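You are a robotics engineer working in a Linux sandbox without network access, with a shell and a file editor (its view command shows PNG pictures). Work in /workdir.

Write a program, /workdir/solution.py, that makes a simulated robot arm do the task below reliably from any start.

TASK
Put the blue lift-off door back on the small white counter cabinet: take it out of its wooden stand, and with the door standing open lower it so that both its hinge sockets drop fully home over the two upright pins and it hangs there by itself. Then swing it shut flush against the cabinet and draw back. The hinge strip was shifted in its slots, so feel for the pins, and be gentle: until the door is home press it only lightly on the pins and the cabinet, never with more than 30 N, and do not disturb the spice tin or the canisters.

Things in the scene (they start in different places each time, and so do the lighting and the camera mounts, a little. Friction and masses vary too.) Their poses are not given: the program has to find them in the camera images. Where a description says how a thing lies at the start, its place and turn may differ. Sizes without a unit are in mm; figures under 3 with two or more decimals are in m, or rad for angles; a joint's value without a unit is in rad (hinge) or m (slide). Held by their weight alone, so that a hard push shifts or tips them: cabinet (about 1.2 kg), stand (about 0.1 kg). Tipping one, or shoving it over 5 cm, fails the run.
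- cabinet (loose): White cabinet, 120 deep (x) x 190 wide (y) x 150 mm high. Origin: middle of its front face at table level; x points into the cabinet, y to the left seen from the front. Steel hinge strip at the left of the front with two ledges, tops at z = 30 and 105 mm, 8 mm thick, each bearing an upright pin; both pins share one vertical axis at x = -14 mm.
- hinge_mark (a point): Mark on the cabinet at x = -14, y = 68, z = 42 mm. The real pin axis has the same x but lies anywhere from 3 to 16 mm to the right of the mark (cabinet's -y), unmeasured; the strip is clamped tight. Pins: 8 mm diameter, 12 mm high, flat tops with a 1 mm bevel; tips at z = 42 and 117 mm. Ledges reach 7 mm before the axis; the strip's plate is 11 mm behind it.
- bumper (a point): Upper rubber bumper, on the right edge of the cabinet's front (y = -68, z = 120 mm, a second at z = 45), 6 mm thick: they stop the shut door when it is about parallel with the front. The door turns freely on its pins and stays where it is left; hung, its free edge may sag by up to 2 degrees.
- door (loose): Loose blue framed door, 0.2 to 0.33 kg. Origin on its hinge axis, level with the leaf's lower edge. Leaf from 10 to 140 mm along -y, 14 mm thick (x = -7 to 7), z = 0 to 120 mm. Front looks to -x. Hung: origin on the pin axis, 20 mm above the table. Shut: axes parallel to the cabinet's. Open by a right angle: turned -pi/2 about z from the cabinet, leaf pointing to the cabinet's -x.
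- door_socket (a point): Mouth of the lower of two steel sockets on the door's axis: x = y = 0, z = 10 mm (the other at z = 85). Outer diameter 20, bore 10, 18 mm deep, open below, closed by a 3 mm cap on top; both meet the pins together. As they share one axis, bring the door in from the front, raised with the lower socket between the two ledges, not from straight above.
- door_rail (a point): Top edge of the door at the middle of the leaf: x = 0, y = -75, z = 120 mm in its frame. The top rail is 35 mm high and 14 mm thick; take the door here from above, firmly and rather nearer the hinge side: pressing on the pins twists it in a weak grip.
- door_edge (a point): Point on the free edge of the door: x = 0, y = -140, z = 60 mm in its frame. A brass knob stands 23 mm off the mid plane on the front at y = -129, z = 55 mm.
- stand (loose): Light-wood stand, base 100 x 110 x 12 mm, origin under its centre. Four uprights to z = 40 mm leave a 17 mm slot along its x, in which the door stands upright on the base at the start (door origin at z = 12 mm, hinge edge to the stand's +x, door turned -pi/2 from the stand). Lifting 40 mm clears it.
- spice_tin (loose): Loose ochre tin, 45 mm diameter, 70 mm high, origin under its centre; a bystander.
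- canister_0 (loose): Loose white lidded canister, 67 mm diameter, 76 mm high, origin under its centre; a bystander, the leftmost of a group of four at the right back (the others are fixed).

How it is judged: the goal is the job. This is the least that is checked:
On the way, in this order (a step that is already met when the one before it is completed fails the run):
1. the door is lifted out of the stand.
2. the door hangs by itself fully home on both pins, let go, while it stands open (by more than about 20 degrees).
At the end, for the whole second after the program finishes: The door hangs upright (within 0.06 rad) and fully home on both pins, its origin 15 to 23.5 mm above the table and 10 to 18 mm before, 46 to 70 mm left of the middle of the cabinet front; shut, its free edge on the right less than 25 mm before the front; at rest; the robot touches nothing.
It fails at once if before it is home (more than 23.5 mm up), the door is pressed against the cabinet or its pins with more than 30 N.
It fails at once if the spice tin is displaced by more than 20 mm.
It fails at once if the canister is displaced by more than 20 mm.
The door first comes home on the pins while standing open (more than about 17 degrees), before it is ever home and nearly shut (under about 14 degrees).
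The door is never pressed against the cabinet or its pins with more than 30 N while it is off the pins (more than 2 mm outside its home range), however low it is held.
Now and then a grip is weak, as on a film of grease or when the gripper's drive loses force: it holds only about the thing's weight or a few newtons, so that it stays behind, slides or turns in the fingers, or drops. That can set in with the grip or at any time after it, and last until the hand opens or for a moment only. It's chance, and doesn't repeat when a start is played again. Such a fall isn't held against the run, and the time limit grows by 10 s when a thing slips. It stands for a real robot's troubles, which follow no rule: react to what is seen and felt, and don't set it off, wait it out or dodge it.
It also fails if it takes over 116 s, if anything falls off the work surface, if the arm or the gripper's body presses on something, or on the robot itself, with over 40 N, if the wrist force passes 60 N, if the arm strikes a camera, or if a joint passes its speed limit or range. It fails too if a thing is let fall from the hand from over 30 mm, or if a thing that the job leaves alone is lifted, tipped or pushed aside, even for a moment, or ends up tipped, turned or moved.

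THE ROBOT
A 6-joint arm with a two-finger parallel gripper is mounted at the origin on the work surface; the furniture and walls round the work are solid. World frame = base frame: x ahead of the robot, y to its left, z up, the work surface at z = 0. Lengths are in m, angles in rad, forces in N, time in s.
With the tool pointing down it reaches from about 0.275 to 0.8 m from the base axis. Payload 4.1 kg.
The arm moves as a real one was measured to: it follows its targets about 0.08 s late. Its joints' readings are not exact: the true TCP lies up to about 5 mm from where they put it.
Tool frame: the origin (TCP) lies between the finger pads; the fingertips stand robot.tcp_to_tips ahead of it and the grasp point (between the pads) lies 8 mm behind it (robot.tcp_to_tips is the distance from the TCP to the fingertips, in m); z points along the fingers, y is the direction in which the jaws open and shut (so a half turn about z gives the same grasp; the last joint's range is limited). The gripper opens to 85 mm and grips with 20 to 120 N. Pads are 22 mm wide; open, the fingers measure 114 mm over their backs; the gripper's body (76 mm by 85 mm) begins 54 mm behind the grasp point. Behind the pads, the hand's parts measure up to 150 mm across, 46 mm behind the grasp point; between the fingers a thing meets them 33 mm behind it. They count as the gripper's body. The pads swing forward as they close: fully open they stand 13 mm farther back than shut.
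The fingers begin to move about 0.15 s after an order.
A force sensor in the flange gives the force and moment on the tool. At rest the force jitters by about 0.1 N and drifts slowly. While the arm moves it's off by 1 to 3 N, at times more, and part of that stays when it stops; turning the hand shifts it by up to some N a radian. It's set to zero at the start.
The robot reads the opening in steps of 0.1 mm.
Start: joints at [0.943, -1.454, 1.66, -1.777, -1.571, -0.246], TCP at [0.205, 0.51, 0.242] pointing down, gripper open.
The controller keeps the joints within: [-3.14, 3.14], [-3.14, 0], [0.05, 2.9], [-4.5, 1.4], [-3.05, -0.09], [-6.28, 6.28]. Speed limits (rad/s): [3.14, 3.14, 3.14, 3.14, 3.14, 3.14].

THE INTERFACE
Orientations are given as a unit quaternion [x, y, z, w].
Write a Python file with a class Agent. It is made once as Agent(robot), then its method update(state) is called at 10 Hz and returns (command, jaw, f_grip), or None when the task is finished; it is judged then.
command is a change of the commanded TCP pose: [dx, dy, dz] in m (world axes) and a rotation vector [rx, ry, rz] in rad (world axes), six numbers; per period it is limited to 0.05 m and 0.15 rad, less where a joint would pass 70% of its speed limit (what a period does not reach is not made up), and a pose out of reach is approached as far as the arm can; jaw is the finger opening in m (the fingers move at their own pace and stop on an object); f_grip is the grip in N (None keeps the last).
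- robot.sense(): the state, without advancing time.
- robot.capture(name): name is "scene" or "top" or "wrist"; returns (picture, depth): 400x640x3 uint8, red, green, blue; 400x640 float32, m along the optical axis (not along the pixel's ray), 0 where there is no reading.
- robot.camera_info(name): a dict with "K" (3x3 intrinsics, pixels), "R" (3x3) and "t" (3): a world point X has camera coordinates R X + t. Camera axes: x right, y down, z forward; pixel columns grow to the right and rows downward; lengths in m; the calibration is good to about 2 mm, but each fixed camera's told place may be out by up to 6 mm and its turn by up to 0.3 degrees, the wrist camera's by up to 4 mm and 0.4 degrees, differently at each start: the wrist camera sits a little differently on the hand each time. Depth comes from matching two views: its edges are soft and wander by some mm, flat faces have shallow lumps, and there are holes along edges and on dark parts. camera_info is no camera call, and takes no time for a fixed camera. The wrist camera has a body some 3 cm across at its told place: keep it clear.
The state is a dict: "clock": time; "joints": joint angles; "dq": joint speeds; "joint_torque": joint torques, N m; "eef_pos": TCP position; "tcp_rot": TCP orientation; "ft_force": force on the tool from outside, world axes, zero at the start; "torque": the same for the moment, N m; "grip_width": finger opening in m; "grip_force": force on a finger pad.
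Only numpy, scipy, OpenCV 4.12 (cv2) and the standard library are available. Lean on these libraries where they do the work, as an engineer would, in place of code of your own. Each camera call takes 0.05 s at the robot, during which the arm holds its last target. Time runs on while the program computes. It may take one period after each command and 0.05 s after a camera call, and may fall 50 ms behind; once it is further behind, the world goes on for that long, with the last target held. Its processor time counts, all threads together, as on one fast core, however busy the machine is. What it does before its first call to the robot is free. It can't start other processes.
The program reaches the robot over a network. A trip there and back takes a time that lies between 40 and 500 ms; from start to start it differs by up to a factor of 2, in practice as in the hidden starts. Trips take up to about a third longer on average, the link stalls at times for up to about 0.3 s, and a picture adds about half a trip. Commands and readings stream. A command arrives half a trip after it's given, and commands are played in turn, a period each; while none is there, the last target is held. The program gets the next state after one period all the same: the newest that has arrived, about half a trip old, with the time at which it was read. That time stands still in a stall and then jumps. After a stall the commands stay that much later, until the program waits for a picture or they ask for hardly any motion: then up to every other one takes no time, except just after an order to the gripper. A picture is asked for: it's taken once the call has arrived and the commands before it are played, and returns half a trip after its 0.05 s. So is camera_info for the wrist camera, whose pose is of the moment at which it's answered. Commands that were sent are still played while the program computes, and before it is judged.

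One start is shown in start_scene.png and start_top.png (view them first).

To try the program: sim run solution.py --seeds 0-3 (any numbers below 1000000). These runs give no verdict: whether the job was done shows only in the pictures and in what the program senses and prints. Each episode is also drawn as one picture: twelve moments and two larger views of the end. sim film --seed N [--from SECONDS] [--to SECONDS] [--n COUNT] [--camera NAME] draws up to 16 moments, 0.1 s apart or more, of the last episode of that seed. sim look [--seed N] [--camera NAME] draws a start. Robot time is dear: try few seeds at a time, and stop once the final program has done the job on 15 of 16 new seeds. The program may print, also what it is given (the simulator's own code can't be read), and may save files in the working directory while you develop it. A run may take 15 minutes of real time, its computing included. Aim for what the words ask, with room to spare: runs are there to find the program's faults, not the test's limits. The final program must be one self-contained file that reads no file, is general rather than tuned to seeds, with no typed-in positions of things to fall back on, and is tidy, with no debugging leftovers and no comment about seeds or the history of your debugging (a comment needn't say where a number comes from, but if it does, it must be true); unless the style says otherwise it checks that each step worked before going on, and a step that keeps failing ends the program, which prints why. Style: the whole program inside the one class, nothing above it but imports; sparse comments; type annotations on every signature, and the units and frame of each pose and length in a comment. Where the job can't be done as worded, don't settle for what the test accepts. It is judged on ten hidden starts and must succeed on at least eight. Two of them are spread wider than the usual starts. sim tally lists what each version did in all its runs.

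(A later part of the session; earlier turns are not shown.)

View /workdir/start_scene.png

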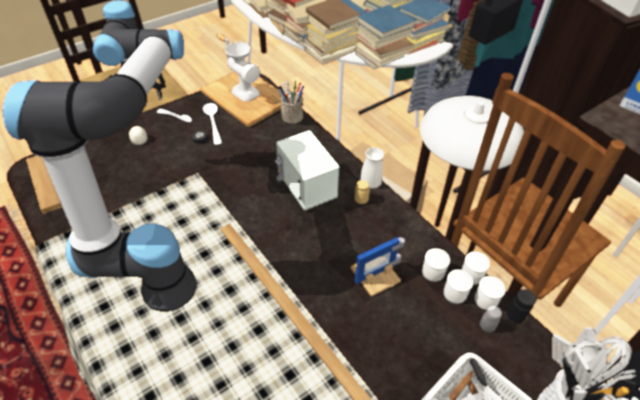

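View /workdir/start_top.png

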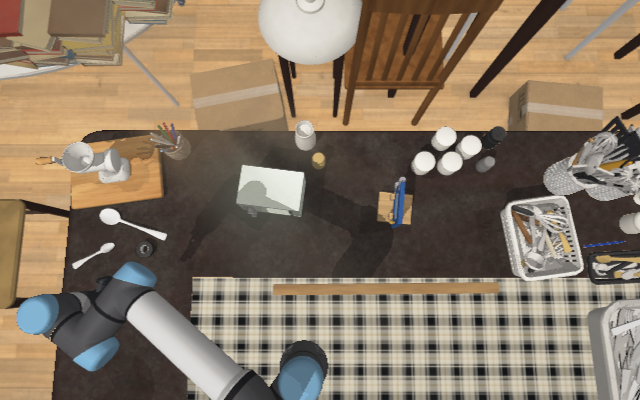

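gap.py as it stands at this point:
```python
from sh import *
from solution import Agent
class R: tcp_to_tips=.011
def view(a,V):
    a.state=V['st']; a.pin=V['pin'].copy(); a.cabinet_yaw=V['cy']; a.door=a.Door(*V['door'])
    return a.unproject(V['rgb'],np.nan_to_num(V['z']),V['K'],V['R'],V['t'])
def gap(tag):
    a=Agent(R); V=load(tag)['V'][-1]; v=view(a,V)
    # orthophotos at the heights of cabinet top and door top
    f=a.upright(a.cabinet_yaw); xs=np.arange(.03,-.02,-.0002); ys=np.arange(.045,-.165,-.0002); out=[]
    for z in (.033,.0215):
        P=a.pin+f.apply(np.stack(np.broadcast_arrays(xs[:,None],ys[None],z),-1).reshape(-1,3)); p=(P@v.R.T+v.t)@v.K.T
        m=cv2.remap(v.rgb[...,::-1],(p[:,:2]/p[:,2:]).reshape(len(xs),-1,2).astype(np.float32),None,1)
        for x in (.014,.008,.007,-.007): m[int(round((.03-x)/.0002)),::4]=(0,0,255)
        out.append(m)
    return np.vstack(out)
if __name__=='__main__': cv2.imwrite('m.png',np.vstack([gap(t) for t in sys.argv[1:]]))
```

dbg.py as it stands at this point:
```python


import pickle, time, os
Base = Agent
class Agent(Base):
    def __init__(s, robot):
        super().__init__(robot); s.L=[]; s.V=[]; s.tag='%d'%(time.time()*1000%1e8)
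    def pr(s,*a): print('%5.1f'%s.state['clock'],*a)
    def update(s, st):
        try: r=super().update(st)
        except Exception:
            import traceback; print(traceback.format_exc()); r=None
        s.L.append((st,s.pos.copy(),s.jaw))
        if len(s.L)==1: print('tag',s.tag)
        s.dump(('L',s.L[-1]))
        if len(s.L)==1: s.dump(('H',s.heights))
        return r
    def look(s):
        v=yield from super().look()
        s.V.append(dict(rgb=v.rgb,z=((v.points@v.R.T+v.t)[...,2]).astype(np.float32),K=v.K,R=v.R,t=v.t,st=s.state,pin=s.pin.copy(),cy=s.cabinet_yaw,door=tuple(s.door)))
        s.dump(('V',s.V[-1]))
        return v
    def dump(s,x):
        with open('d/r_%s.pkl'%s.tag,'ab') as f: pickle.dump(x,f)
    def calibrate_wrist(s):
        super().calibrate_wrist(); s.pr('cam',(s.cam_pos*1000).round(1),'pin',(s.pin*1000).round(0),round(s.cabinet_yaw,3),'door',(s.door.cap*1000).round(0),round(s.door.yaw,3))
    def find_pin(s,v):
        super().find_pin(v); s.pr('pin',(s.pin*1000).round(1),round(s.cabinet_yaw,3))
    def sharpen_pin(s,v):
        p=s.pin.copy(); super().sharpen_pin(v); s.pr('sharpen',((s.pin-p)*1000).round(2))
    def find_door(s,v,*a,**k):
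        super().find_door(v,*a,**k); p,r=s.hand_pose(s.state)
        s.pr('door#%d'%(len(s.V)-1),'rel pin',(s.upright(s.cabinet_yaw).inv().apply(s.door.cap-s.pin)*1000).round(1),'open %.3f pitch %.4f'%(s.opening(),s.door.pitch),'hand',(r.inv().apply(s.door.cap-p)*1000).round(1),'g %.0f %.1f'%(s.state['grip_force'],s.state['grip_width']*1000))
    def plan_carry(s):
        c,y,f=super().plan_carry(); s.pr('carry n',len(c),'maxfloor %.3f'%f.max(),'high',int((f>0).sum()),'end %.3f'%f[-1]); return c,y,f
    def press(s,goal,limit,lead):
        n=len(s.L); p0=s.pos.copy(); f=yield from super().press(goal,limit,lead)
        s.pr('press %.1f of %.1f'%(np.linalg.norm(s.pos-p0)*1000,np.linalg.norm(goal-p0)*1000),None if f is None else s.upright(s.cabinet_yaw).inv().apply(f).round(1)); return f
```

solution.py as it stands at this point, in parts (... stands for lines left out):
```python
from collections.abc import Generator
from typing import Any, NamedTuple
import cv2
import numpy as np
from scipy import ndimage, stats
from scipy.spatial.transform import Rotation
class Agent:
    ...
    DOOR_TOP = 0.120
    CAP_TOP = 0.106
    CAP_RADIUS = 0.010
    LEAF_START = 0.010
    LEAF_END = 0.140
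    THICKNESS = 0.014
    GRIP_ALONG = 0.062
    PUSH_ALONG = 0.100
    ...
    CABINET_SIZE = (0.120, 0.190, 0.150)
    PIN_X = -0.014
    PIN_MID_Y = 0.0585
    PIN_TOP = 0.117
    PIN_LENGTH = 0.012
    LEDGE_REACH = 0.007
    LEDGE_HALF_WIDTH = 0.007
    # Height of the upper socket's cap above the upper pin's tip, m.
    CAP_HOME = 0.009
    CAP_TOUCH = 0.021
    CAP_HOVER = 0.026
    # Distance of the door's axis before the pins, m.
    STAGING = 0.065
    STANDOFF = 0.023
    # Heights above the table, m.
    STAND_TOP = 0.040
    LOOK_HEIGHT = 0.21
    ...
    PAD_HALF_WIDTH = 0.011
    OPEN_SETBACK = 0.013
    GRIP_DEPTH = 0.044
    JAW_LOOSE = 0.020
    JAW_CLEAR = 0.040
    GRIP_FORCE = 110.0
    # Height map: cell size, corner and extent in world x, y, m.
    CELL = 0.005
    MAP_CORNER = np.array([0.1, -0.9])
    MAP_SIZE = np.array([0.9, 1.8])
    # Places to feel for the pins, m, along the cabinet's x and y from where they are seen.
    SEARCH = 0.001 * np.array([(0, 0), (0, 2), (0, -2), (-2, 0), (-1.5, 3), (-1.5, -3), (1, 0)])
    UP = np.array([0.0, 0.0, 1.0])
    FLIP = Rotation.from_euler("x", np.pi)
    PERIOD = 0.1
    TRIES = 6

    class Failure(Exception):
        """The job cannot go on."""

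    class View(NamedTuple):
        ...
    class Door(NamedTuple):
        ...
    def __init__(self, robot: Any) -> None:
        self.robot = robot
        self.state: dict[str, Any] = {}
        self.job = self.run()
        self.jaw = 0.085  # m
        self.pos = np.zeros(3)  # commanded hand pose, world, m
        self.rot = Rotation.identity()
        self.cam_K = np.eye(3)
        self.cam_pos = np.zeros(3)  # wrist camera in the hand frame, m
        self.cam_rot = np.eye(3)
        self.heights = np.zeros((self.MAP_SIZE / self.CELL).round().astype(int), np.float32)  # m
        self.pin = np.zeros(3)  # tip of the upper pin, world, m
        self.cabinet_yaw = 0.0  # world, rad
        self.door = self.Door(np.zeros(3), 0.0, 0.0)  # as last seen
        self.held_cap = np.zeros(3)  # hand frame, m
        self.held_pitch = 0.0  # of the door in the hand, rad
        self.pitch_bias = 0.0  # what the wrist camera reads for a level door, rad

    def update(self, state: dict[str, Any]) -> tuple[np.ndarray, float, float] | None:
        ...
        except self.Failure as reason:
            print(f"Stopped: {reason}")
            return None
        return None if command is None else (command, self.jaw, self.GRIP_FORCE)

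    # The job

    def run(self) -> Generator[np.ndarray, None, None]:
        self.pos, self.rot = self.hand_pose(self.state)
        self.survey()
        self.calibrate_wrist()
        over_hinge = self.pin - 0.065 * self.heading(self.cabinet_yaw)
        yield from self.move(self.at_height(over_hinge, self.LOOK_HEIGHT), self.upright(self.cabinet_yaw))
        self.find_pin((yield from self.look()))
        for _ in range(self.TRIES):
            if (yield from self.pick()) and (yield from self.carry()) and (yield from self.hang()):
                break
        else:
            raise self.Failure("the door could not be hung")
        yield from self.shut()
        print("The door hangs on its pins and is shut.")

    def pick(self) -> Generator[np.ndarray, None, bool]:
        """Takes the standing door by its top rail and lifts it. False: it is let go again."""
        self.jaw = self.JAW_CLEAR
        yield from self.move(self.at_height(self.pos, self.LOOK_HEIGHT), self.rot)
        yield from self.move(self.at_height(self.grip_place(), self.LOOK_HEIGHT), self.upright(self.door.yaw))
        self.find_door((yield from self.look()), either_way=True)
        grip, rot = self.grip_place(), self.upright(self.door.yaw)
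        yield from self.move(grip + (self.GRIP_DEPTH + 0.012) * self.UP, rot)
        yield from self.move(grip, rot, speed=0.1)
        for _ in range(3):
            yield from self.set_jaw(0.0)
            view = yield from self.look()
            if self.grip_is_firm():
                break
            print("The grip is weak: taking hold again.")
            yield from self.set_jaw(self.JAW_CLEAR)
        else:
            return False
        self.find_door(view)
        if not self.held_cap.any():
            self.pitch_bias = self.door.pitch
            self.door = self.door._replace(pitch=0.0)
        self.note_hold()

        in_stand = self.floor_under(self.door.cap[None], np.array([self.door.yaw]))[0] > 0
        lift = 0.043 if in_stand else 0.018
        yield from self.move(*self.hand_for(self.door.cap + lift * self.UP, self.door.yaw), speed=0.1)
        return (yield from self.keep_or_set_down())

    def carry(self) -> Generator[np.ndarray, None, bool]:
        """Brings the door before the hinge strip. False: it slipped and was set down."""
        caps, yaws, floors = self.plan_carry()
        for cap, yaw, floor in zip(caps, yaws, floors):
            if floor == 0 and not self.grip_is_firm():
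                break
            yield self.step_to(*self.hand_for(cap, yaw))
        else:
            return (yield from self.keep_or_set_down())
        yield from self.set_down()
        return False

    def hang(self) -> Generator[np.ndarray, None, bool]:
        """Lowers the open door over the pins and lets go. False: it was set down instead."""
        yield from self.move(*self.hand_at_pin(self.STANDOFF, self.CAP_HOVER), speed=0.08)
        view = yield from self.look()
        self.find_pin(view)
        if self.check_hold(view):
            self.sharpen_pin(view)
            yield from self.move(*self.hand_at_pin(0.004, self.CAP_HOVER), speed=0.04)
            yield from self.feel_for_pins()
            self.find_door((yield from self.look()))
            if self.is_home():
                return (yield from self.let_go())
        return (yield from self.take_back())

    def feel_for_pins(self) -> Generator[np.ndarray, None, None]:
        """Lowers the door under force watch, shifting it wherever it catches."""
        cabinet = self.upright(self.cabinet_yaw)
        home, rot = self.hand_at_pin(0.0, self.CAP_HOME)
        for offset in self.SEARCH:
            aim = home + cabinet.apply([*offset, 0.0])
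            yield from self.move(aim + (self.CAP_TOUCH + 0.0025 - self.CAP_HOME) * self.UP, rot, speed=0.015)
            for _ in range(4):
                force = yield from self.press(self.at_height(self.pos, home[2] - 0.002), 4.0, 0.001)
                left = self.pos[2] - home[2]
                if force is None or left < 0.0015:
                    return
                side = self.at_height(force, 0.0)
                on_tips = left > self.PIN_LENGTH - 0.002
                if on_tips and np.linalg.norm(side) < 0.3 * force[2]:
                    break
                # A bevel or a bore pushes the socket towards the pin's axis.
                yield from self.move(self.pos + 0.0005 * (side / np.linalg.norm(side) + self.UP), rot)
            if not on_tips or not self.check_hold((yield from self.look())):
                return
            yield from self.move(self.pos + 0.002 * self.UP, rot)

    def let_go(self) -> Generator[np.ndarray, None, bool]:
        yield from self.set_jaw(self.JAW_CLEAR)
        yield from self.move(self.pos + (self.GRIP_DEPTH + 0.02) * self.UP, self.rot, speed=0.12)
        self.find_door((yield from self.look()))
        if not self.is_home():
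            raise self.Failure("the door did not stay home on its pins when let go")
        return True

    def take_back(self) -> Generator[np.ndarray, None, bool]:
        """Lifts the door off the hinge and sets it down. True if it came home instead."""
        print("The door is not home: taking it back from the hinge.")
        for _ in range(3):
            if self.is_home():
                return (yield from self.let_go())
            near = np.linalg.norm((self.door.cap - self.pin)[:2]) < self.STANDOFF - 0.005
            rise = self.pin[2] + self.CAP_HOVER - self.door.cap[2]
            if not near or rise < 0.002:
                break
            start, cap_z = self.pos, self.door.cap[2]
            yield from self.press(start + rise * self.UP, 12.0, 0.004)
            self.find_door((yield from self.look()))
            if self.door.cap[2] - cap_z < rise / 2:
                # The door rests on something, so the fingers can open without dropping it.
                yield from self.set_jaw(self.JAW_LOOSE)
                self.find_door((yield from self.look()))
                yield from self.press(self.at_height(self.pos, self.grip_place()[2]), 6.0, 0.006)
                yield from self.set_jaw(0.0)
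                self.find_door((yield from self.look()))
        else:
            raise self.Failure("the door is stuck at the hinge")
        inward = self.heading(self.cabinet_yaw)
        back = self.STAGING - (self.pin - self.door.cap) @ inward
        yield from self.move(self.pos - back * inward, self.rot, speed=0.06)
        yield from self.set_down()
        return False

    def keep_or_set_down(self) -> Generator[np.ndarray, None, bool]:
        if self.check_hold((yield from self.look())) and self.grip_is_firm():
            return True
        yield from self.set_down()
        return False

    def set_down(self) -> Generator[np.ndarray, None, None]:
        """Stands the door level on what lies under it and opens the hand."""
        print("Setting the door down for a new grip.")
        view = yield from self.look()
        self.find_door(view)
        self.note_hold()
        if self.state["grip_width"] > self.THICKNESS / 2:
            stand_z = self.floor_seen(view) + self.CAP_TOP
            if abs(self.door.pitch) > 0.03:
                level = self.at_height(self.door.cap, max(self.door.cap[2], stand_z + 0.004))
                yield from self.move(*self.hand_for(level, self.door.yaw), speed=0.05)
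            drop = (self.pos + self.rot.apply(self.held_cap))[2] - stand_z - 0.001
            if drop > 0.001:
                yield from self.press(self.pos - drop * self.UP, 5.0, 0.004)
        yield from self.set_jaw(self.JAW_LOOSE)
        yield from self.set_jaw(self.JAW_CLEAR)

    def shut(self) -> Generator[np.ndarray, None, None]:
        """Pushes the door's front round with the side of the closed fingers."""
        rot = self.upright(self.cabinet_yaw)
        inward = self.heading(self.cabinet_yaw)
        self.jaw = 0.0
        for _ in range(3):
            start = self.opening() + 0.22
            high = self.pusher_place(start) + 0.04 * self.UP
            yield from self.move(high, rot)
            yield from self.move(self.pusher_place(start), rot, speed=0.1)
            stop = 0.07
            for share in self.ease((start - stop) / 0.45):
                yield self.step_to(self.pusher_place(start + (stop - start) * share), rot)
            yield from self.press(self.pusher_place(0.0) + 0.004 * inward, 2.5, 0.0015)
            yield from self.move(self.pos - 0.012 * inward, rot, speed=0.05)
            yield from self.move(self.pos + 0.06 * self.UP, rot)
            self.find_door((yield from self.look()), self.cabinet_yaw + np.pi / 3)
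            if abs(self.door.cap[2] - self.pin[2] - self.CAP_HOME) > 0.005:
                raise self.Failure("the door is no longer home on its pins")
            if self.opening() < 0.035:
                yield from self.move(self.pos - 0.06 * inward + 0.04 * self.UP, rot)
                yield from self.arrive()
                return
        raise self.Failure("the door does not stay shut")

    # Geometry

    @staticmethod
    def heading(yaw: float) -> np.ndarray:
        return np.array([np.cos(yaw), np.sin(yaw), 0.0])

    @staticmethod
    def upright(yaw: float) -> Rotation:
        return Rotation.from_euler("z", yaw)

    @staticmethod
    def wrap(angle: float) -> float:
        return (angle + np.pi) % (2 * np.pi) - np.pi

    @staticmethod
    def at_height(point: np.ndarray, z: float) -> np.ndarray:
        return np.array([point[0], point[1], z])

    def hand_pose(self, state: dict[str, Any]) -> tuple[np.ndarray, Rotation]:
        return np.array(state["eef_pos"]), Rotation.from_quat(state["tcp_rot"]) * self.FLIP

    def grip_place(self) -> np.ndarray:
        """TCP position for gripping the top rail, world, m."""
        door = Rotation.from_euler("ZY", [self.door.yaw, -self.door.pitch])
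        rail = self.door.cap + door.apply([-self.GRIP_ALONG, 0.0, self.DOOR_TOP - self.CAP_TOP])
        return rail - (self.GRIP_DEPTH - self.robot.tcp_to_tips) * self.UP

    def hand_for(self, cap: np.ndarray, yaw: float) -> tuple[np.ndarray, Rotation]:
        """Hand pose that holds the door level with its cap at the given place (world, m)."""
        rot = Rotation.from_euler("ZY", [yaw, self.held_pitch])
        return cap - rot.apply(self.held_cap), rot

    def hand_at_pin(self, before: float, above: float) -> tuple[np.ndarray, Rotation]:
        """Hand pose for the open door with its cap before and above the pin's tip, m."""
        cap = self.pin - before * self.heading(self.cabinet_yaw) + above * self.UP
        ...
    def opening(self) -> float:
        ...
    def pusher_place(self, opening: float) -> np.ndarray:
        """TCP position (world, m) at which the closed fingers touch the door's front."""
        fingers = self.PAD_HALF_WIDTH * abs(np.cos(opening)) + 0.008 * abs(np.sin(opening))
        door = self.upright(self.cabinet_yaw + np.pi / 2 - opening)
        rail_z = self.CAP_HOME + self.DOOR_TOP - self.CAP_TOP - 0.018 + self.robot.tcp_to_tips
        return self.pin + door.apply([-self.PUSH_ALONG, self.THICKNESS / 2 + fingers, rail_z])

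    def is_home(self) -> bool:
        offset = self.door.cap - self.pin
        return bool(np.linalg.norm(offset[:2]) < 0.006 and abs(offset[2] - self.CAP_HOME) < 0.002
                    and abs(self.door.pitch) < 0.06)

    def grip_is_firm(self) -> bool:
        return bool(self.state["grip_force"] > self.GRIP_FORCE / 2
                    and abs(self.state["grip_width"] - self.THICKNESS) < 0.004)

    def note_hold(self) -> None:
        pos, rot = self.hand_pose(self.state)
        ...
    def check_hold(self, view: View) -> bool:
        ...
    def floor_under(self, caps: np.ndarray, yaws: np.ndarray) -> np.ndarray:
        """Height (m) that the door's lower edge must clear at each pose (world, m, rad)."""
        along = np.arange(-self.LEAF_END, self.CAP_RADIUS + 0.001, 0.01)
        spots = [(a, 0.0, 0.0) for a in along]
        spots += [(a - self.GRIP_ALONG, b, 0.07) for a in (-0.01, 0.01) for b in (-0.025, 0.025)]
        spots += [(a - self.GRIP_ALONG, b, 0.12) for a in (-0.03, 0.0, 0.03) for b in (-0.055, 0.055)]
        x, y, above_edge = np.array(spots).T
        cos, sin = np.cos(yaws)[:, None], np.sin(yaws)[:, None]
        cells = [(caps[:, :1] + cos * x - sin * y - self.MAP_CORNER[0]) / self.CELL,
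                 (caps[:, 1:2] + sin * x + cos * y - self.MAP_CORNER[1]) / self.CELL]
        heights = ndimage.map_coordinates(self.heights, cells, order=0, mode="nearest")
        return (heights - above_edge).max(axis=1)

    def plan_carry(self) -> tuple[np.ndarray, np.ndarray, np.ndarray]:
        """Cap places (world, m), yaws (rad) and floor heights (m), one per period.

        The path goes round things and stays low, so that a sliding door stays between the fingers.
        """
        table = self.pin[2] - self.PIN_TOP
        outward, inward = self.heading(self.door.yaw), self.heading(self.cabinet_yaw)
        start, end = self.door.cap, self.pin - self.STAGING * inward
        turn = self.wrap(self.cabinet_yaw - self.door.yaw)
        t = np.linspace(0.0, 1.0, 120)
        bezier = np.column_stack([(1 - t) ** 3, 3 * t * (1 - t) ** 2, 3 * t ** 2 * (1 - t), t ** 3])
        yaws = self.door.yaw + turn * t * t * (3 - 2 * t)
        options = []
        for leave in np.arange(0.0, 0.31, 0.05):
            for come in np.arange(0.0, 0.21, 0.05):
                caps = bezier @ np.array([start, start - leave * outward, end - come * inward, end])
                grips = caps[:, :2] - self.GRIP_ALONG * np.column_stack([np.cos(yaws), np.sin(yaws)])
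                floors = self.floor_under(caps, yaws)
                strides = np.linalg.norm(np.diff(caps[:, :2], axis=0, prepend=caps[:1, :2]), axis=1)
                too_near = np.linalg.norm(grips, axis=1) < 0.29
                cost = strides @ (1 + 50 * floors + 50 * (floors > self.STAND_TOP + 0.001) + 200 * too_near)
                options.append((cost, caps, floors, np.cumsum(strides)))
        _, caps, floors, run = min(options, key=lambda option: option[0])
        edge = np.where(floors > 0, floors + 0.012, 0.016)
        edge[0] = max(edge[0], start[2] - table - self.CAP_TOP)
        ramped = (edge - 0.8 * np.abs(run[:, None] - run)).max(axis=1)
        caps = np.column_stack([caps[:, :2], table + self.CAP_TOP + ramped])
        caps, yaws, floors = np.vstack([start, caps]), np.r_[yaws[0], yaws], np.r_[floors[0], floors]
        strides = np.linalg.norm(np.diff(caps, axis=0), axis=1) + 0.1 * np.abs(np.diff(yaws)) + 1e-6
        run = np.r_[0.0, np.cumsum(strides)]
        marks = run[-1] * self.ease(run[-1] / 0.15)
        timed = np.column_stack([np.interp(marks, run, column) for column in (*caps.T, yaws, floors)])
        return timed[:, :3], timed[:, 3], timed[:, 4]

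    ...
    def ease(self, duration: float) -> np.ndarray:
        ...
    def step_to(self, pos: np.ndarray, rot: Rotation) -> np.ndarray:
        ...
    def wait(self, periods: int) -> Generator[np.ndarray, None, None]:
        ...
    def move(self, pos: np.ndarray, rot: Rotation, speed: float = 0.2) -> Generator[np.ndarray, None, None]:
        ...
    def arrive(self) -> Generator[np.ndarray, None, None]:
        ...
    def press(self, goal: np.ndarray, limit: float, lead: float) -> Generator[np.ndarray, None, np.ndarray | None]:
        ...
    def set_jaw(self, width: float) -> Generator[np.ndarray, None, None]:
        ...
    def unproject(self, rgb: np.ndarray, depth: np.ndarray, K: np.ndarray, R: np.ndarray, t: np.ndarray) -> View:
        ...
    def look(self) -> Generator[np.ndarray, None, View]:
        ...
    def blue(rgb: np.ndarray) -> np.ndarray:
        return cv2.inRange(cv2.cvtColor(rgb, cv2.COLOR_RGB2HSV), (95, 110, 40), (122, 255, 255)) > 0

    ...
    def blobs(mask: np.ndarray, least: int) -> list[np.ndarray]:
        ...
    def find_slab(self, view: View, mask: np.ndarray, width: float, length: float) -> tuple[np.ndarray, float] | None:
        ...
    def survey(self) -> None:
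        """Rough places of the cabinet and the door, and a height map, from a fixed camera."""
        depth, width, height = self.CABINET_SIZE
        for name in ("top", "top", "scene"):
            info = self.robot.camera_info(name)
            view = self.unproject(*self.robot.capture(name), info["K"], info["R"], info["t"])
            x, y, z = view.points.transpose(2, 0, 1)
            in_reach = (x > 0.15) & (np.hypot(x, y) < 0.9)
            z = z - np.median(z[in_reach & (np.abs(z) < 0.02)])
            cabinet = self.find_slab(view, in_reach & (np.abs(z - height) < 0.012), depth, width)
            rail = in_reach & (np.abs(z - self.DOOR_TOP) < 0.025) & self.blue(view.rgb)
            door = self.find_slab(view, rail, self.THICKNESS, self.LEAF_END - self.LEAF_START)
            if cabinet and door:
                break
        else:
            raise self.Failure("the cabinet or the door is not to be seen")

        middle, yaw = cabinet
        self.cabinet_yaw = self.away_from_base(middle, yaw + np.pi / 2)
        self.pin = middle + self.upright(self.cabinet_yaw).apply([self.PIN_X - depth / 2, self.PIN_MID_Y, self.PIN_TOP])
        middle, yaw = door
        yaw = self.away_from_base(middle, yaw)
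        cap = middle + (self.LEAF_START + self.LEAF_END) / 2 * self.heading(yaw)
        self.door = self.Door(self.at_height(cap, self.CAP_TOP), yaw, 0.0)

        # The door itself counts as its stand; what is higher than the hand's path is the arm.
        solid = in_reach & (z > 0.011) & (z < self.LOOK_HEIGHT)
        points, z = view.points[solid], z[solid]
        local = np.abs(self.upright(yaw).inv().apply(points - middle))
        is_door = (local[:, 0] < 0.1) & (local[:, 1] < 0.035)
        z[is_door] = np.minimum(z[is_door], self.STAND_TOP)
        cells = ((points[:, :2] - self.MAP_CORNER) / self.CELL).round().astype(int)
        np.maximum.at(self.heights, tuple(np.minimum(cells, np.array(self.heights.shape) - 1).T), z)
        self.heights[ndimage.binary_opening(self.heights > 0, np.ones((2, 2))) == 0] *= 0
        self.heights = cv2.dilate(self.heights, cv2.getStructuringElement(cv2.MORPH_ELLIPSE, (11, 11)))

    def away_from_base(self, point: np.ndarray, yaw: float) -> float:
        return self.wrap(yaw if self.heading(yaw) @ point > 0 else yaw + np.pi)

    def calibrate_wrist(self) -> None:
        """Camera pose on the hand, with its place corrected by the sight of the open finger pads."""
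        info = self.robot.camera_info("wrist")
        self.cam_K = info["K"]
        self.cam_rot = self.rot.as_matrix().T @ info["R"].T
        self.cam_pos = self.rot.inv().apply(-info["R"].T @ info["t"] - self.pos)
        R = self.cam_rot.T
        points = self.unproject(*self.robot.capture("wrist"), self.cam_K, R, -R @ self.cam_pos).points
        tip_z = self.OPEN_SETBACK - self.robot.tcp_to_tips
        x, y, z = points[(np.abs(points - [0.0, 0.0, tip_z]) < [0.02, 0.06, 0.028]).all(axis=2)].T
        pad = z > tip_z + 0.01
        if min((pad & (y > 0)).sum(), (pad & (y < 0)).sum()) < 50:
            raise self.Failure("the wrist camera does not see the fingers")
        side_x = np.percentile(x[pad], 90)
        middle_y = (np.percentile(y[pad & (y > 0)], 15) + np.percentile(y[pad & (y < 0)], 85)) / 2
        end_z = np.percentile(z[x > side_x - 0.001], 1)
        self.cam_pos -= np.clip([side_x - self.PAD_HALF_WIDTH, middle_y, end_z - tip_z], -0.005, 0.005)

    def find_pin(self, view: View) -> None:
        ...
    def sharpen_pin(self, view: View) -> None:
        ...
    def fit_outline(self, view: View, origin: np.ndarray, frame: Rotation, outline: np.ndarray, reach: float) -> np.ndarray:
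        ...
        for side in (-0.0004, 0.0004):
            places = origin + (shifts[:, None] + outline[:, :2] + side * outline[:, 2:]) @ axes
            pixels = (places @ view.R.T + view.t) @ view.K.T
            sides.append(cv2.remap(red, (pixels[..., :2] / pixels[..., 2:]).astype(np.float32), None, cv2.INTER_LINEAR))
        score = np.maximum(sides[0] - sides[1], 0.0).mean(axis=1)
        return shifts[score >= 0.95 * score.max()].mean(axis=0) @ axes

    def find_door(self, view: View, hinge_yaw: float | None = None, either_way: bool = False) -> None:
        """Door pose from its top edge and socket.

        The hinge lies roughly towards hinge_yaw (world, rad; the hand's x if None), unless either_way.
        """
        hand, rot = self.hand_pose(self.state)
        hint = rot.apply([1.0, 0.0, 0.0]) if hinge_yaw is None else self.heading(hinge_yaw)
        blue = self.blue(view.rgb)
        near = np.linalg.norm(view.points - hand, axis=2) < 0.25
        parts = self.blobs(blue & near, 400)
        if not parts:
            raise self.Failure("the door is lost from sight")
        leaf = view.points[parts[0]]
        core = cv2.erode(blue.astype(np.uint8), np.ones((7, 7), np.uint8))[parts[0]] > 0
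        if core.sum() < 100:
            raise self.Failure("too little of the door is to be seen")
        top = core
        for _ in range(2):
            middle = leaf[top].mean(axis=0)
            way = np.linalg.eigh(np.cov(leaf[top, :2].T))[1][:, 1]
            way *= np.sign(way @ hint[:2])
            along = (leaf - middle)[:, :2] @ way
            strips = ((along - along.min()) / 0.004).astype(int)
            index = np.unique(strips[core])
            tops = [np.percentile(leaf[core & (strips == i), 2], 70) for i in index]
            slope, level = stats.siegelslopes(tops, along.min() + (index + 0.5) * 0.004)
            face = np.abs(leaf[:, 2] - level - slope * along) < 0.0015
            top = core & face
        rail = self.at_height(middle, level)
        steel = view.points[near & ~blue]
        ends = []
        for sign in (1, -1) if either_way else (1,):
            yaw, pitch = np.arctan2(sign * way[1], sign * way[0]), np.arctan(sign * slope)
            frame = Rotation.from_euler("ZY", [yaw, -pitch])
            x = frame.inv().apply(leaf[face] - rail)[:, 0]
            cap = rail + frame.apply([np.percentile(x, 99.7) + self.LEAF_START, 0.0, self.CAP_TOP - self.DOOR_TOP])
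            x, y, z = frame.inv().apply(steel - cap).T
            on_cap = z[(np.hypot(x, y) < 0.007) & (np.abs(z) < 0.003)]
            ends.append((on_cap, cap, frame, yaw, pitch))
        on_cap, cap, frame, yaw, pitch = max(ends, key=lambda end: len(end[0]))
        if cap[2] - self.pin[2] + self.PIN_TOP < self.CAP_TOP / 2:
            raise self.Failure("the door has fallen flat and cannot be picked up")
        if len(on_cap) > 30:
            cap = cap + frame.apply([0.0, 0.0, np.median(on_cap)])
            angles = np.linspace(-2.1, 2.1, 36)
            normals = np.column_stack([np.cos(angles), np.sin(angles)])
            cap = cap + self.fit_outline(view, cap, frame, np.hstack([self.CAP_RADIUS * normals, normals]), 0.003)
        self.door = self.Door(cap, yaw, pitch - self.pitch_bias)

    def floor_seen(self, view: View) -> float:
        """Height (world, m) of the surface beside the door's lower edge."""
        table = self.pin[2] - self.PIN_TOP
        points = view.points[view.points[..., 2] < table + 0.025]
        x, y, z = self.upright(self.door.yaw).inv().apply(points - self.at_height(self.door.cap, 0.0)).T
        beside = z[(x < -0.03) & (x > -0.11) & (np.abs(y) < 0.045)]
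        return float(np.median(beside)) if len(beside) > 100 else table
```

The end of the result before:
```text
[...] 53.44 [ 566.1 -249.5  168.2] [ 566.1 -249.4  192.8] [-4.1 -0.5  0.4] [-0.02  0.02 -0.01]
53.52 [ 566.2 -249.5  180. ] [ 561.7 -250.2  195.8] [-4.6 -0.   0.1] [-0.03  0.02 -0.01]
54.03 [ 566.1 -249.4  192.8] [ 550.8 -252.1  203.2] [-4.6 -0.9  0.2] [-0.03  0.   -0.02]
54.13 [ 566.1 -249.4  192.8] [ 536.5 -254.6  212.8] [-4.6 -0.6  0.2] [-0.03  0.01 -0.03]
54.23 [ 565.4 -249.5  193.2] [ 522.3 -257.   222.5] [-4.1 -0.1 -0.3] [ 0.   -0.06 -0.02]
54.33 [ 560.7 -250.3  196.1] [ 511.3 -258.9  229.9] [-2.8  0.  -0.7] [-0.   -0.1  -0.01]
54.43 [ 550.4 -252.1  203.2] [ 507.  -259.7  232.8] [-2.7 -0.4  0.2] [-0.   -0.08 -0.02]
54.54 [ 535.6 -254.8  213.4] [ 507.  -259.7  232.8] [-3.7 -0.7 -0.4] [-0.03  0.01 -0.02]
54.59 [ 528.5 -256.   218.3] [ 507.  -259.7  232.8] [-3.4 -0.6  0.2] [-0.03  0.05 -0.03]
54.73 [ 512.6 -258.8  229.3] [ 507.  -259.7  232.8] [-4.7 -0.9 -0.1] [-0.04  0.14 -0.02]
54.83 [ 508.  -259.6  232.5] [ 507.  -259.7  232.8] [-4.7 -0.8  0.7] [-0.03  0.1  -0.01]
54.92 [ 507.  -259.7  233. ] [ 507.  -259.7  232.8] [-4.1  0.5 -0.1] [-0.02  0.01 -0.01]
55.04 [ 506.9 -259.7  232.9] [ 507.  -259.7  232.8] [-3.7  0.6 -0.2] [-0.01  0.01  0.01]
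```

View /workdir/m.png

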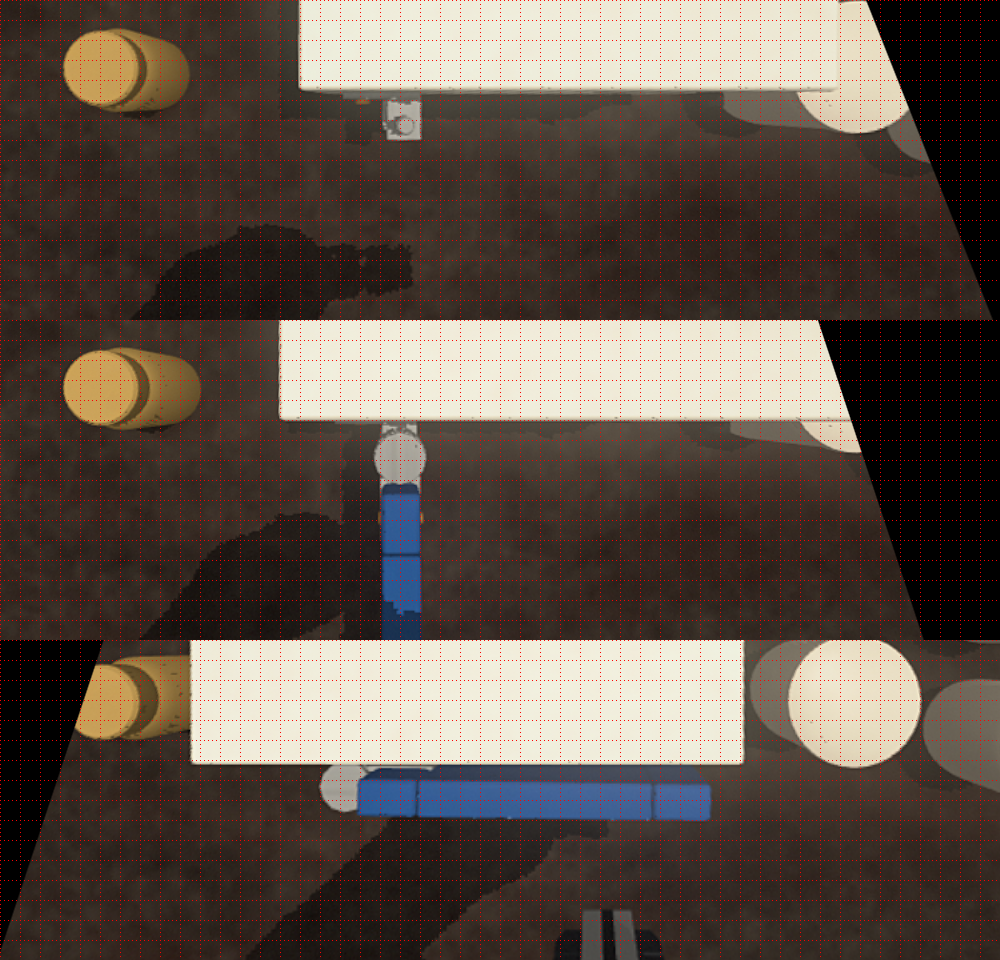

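```bash
cd /workdir; python3 - <<'E'
s=open('solution.py').read()
def rep(a,b,n=1):
    global s
    assert s.count(a)>=1,a
    s=s.replace(a,b)
a=s.index('    def run('); b=s.index('    # Geometry')
s=s[:a]+'''    def run(self) -> Generator[np.ndarray, None, None]:
        self.pos, self.rot = self.hand_pose(self.state)
        self.survey()
        self.calibrate_camera()
        yield from self.inspect_hinge()
        for _ in range(self.TRIES):
            if (yield from self.pick()) and (yield from self.carry()) and (yield from self.hang()):
                break
        else:
            raise self.Failure("the door could not be hung")
        yield from self.shut()
        print("The door hangs on its pins and is shut.")

    def inspect_hinge(self) -> Generator[np.ndarray, None, None]:
        """Finds the pin from two places, which also shows how far the hand's yaw reading is off."""
        hands, sights = [], []
        for side in (0.05, -0.06):
            rot = self.upright(self.cabinet_yaw)
            place = self.at_height(self.pin + rot.apply([-0.068, side, 0.0]), self.LOOK_HEIGHT)
            yield from self.move(place, self.rot if hands else rot)
            self.find_pin((yield from self.look()))
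            hands.append(self.pos)
            sights.append(self.pin - self.pos)
        moved, seen = hands[1] - hands[0], sights[0] - sights[1]
        error = self.wrap(np.arctan2(moved[1], moved[0]) - np.arctan2(seen[1], seen[0]))
        if abs(error) > 0.1:
            raise self.Failure("two views of the pin disagree")
        twist = self.upright(error)
        self.tool_to_hand, self.rot = self.tool_to_hand * twist, self.rot * twist
        self.pin = self.pos + twist.apply(sights[1])
        self.cabinet_yaw += error

    def pick(self) -> Generator[np.ndarray, None, bool]:
        """Takes the standing door and lifts it. False: it slipped and was let go."""
        self.jaw = self.JAW_CLEAR
        yield from self.move(self.at_height(self.pos, self.LOOK_HEIGHT), self.rot)
        yield from self.move(self.at_height(self.grip_pose()[0], self.LOOK_HEIGHT), self.upright(self.door.yaw))
        view = yield from self.look()
        if not self.find_door(view, either_way=True):
            print("The door's socket is not seen: looking again.")
            return False
        lift = 0.043 if self.floor_seen(view) > self.table_z() + 0.006 else 0.018
        yield from self.grasp()
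        yield from self.move(*self.hand_for(self.door.cap + lift * self.UP, self.door.yaw), speed=0.1)
        return (yield from self.keep_or_set_down())

    def grasp(self) -> Generator[np.ndarray, None, None]:
        """Comes down on the top rail of the resting door and grips it firmly."""
        grip, rot = self.grip_pose()
        yield from self.move(grip + rot.apply((self.GRIP_DEPTH + 0.012) * self.UP), rot)
        yield from self.move(grip, rot, speed=0.1)
        for _ in range(4):
            yield from self.set_jaw(0.0)
            view = yield from self.look()
            if self.grip_is_firm():
                break
            print("The grip is weak: taking hold again.")
            yield from self.set_jaw(self.JAW_CLEAR)
        else:
            raise self.Failure("the gripper gets no firm hold of the door")
        self.find_door(view)
        if self.pitch_bias is None:
            self.pitch_bias, self.door = self.door.pitch, self.door._replace(pitch=0.0)
        self.note_hold()

    def carry(self) -> Generator[np.ndarray, None, bool]:
        """Brings the door before the hinge strip. False: it slipped and was set down."""
        if np.linalg.norm((self.door.cap - self.pin)[:2]) < self.STAGING + 0.01:
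            staging = self.pin - self.STAGING * self.heading(self.cabinet_yaw)
            yield from self.move(*self.hand_for(self.at_height(staging, self.door.cap[2]), self.cabinet_yaw), speed=0.06)
            return (yield from self.keep_or_set_down())
        firm = True
        for cap, yaw, floor in zip(*self.plan_carry()):
            firm = firm and self.grip_is_firm()
            if not firm and floor == 0:
                break
            pos, rot = self.hand_for(cap, yaw)
            yield self.step_to(pos if firm else self.at_height(pos, max(pos[2], self.pos[2])), rot)
        if firm:
            return (yield from self.keep_or_set_down())
        print("The grip has weakened.")
        yield from self.set_down()
        return False

    def hang(self) -> Generator[np.ndarray, None, bool]:
        """Lowers the open door over the pins and lets go. False: it was set down instead."""
        yield from self.move(*self.hand_at_pin(self.STANDOFF, self.CAP_HOVER), speed=0.08)
        view = yield from self.look()
        self.find_pin(view)
        if self.check_hold(view) and self.grip_is_firm():
            self.sharpen_pin(view)
            yield from self.move(*self.hand_at_pin(0.003, self.CAP_HOVER), speed=0.04)
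            for _ in range(3):
                yield from self.feel_for_pins()
                self.find_door((yield from self.look()))
                if not self.is_on_pins():
                    break
                yield from self.let_go()
                if self.is_home():
                    return True
                print("The door is not fully home: taking hold again.")
                yield from self.grasp()
        yield from self.take_back()
        return False

    def feel_for_pins(self) -> Generator[np.ndarray, None, None]:
        """Lowers the door under force watch, shifting it wherever it catches."""
        for offset in self.SEARCH:
            home, rot = self.hand_at_pin(0.0, self.CAP_HOME)
            aim = home + self.upright(self.cabinet_yaw).apply([*offset, 0.0])
            yield from self.move(self.at_height(aim, self.pos[2]), rot, speed=0.015)
            for _ in range(4):
                force = yield from self.press(self.at_height(self.pos, home[2] - 0.002), 4.0, 0.001)
                left = self.pos[2] - home[2]
                if force is None or left < 0.0015 or not self.grip_is_firm():
                    return
                side = self.at_height(force, 0.0)
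                on_tips = left > self.PIN_LENGTH - 0.002
                if on_tips and np.linalg.norm(side) < 0.3 * force[2]:
                    break
                # A bevel or a bore pushes the socket towards the pin's axis.
                yield from self.move(self.pos + 0.0005 * (side / np.linalg.norm(side) + self.UP), rot)
            if not on_tips:
                return
            yield from self.move(self.pos + 0.002 * self.UP, rot)
            if not self.check_hold((yield from self.look())):
                return

    def let_go(self) -> Generator[np.ndarray, None, None]:
        """Opens the hand, rises clear of the door and looks at it."""
        yield from self.set_jaw(self.JAW_CLEAR)
        yield from self.move(self.pos + (self.GRIP_DEPTH + 0.02) * self.UP, self.rot, speed=0.12)
        self.find_door((yield from self.look()))

    def take_back(self) -> Generator[np.ndarray, None, None]:
        """Lifts the door off the hinge strip, draws it away and sets it down."""
        print("Taking the door back from the hinge.")
        for _ in range(4):
            offset = self.door.cap - self.pin
            rise = self.CAP_HOVER - offset[2]
            if np.linalg.norm(offset[:2]) > 0.017 or offset[2] < self.CAP_HOME - 0.006 or rise < 0.0015:
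                break
            before = self.door.cap[2]
            yield from self.press(self.pos + (rise + 0.001) * self.UP, 10.0, 0.002)
            self.find_door((yield from self.look()))
            if self.door.cap[2] - before < rise / 3:
                # The door rests on something, so the fingers can open without dropping it.
                yield from self.let_go()
                yield from self.grasp()
        else:
            raise self.Failure("the door is stuck at the hinge")
        if self.door.cap[2] - self.CAP_TOP > self.table_z() + 0.005:
            inward = self.heading(self.cabinet_yaw)
            back = self.STAGING - (self.pin - self.door.cap) @ inward
            yield from self.move(self.pos - back * inward, self.rot, speed=0.06)
        yield from self.set_down()

    def keep_or_set_down(self) -> Generator[np.ndarray, None, bool]:
        if self.check_hold((yield from self.look())) and self.grip_is_firm():
            return True
        yield from self.set_down()
        return False

    def set_down(self) -> Generator[np.ndarray, None, None]:
        """Stands the door level on what lies under it and opens the hand."""
        print("Setting the door down for a new grip.")
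        for _ in range(3):
            view = yield from self.look()
            self.find_door(view)
            self.note_hold()
            standing = self.at_height(self.door.cap, self.floor_seen(view) + self.CAP_TOP)
            gap = self.door.cap[2] - standing[2]
            if self.state["grip_width"] < self.THICKNESS / 2:
                break
            if gap < 0.007 and abs(self.door.pitch) < 0.03:
                if gap > 0.0015:
                    yield from self.press(self.pos - gap * self.UP, 4.0, 0.0015)
                break
            yield from self.move(*self.hand_for(standing + 0.004 * self.UP, self.door.yaw), speed=0.04)
        yield from self.set_jaw(self.JAW_LOOSE)
        yield from self.set_jaw(self.JAW_CLEAR)

    def shut(self) -> Generator[np.ndarray, None, None]:
        """Pushes the door's front round with the side of the closed fingers."""
        rot = self.upright(self.cabinet_yaw)
        inward = self.heading(self.cabinet_yaw)
        self.jaw = 0.0
        for _ in range(3):
            start, stop = self.opening() + 0.2, 0.035
            yield from self.move(self.pusher_place(start) + 0.04 * self.UP, rot)
            yield from self.move(self.pusher_place(start), rot, speed=0.1)
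            for share in self.ease((start - stop) / 0.45):
                yield self.step_to(self.pusher_place(start + (stop - start) * share), rot)
            yield from self.press(self.pusher_place(0.0) + 0.006 * inward, 2.5, 0.001)
            yield from self.move(self.pos - 0.002 * inward, rot, speed=0.003)
            yield from self.move(self.pos - 0.010 * inward, rot, speed=0.05)
            yield from self.move(self.pos + 0.05 * self.UP, rot)
            yield from self.move(self.pos - 0.04 * inward + 0.02 * self.UP, rot)
            self.find_door((yield from self.look()), self.cabinet_yaw + np.pi / 3)
            if not self.is_on_pins():
                raise self.Failure("the door is no longer on its pins")
            if self.opening() < 0.04:
                return
        raise self.Failure("the door does not stay shut")

'''+s[b:]
rep('''    FLIP = Rotation.from_euler("x", np.pi)\n''','')
rep('* self.FLIP','* self.tool_to_hand')
rep('''        self.cam_K = np.eye(3)\n''','''        self.tool_to_hand = Rotation.from_euler("x", np.pi)\n        self.cam_K = np.eye(3)\n''')
rep('self.pitch_bias = 0.0  #','self.pitch_bias: float | None = None  #')
rep('pitch - self.pitch_bias)','pitch - (self.pitch_bias or 0.0))\n        return len(on_cap) > 30')
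rep('CAP_HOVER = 0.026','CAP_HOVER = 0.0245')
rep('def calibrate_wrist','def calibrate_camera')
a=s.index('    def grip_place('); b=s.index('    def hand_for(')
s=s[:a]+'''    def table_z(self) -> float:
        return self.pin[2] - self.PIN_TOP

    def grip_pose(self) -> tuple[np.ndarray, Rotation]:
        """Hand pose for gripping the top rail, world, m."""
        pitch = self.door.pitch if abs(self.door.pitch) > 0.04 else 0.0
        rot = Rotation.from_euler("ZY", [self.door.yaw, -pitch])
        above_cap = self.DOOR_TOP - self.CAP_TOP - self.GRIP_DEPTH + self.robot.tcp_to_tips
        return self.door.cap + rot.apply([-self.GRIP_ALONG, 0.0, above_cap]), rot

'''+s[b:]
a=s.index('    def is_home('); b=s.index('    def grip_is_firm(')
s=s[:a]+'''    def is_on_pins(self) -> bool:
        offset = self.door.cap - self.pin
        return bool(np.linalg.norm(offset[:2]) < 0.006 and abs(self.door.pitch) < 0.06
                    and self.CAP_HOME - 0.004 < offset[2] < self.CAP_TOUCH - 0.004)

    def is_home(self) -> bool:
        return self.is_on_pins() and bool(self.door.cap[2] - self.pin[2] < self.CAP_HOME + 0.0015)

'''+s[b:]
a=s.index('        cells = [(caps[:, :1]'); b=s.index('    def plan_carry(')
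s=s[:a]+'''        places = np.dstack([caps[:, :1] + cos * x - sin * y, caps[:, 1:2] + sin * x + cos * y])
        cells = ((places - self.MAP_CORNER) / self.CELL).transpose(2, 0, 1)
        heights = ndimage.map_coordinates(self.heights, cells, order=0, mode="nearest")
        heights[self.by_cabinet(places)] = self.CABINET_SIZE[2]
        return (heights - above_edge).max(axis=1)

    def by_cabinet(self, places: np.ndarray) -> np.ndarray:
        """Which places (world x, y, m) lie on the cabinet, its hinge strip or the margin round them."""
        x, y = np.moveaxis((places - self.pin[:2]) @ self.upright(self.cabinet_yaw).as_matrix()[:2, :2], -1, 0)
        depth, width, _ = self.CABINET_SIZE
        return (x > -0.025) & (x + self.PIN_X < depth + 0.02) & (np.abs(y + self.PIN_MID_Y) < width / 2 + 0.025)

'''+s[b:]
rep('''        table = self.pin[2] - self.PIN_TOP
        outward''','''        table = self.table_z()
        outward''')
rep('''        table = self.pin[2] - self.PIN_TOP
        points''','''        table = self.table_z()
        points''')
rep("if cap[2] - self.pin[2] + self.PIN_TOP < self.CAP_TOP / 2","if cap[2] - self.table_z() < self.CAP_TOP / 2")
rep("floors + 0.012, 0.016)","floors + 0.012, 0.02)")
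rep("(z < self.LOOK_HEIGHT)\n","(z < self.LOOK_HEIGHT) & ~self.by_cabinet(view.points[..., :2])\n")
rep("        self.heights[ndimage.binary_opening(self.heights > 0, np.ones((2, 2))) == 0] *= 0\n","        self.heights *= ndimage.binary_opening(self.heights > 0, np.ones((2, 2)))\n")
rep('''        return cv2.inRange(cv2.cvtColor(rgb, cv2.COLOR_RGB2HSV), (95, 110, 40), (122, 255, 255)) > 0
''','''        tinted = cv2.inRange(cv2.cvtColor(rgb, cv2.COLOR_RGB2HSV), (95, 65, 0), (130, 255, 255)) > 0
        return tinted & (cv2.subtract(rgb[..., 2], rgb[..., 0]) > 22)
''')
rep('''either_way: bool = False) -> None:
        """Door pose from its top edge and socket.
''','''either_way: bool = False) -> bool:
        """Door pose from its top edge and socket. False if the socket is not seen.
''')
rep('''            face = np.abs(leaf[:, 2] - level - slope * along) < 0.0015
            top = core & face
''','''            top = core & (np.abs(leaf[:, 2] - level - slope * along) < 0.0015)
''')
a=s.index('        steel = view.points[near & ~blue]'); b=s.index('            ends.append((on_cap')
s=s[:a]+'''        around = view.points[np.linalg.norm(view.points - rail, axis=2) < 0.16] - rail
        ends = []
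        for sign in (1, -1) if either_way else (1,):
            yaw, pitch = np.arctan2(sign * way[1], sign * way[0]), np.arctan(sign * slope)
            frame = Rotation.from_euler("ZY", [yaw, -pitch])
            x, y, z = (around @ frame.as_matrix()).T
            # The leaf's end is taken from its shape, as glare can wash out its colour.
            face = np.sort(np.r_[0.0, x[(x > 0) & (np.abs(y) < 0.004) & (np.abs(z) < 0.0015)], 1.0])
            axis = face[np.argmax(np.diff(face) > 0.005)] + self.LEAF_START
            below = self.CAP_TOP - self.DOOR_TOP
            cap = rail + frame.apply([axis, 0.0, below])
            on_cap = z[(np.hypot(x - axis, y) < 0.007) & (np.abs(z - below) < 0.003)] - below
'''+s[b:]
open('solution.py','w').write(s)
d=open('dbg.py').read()
d=d.replace('calibrate_wrist','calibrate_camera').replace("super().find_door(v,*a,**k); p,r","ok=super().find_door(v,*a,**k); p,r").replace("s.state['grip_width']*1000))\n","s.state['grip_width']*1000),'' if ok else 'NOCAP'); return ok\n")
d+='''    def inspect_hinge(s):
        yield from super().inspect_hinge(); s.pr('twist %.4f'%s.tool_to_hand.as_euler('ZYX')[0])
'''
open('dbg.py','w').write(d)
E
python3 - <<'E'
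from gap import *
import time
for tag in ('15165923','15165965'):
  o=load(tag)
  for i,V in enumerate(o['V']):
    if i==0: continue
    a=Agent(R); v=view(a,V); t=time.time(); ok=a.find_door(v,V['cy']+1.05 if i==len(o['V'])-1 else None,either_way=i==1); p,r=a.hand_pose(a.state)
    print(i,ok,(r.inv().apply(a.door.cap-p)*1000).round(1),round(a.opening(),3),round(a.door.pitch,4),round((a.floor_seen(v)-a.table_z())*1000,1),round(time.time()-t,3))
E
```

```text
1 True [ 60.5   0.8 -92.2] 1.054 0.006 11.0 0.062
2 True [62.4  0.1 19.1] 1.05 0.006 10.9 0.042
3 True [62.4  0.1 19.2] 1.046 0.0049 11.0 0.039
4 True [62.3 -0.  19.2] 1.57 0.0069 -1.1 0.043
5 True [62.2  0.1 19.2] 1.57 0.006 -0.9 0.04
6 True [61.9  0.1 19.3] 1.567 0.0065 -0.9 0.042
7 True [ 60.2   1.  -44.6] 1.564 0.0308 -0.9 0.042
8 True [ 29.6  99.9 -66.3] 0.032 0.039 0.0 0.042
1 True [ 64.5 -12.7 -91.7] 1.301 0.0064 11.9 0.044
2 False [118.2  -0.8  19.5] 1.292 0.0068 11.8 0.041
3 False [118.2  -0.8  19.3] 1.294 0.0046 11.9 0.04
4 False [118.3  -0.9  19.3] 1.578 0.0044 -1.1 0.051
5 False [118.3  -0.9  19.3] 1.578 0.0047 -1.1 0.043
6 True [  66.2    1.6 -104.1] 1.577 0.005 -1.0 0.042
7 True [62.6 -0.1 18.2] 1.574 0.006 -1.3 0.044
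8 True [62.6 -0.1 18.2] 1.571 0.0069 -1.2 0.047
9 True [62.7 -0.1 18.2] 1.568 0.0094 -1.2 0.041
10 True [62.7 -0.  18.2] 1.568 0.0054 -1.2 0.041
11 True [62.2 -0.1 18.4] 1.567 0.01 -1.0 0.045
12 True [ 60.7   1.  -45.2] 1.562 0.0338 -0.9 0.045
13 True [ 29.3  99.5 -67.2] 0.031 0.0233 0.0 0.044
```

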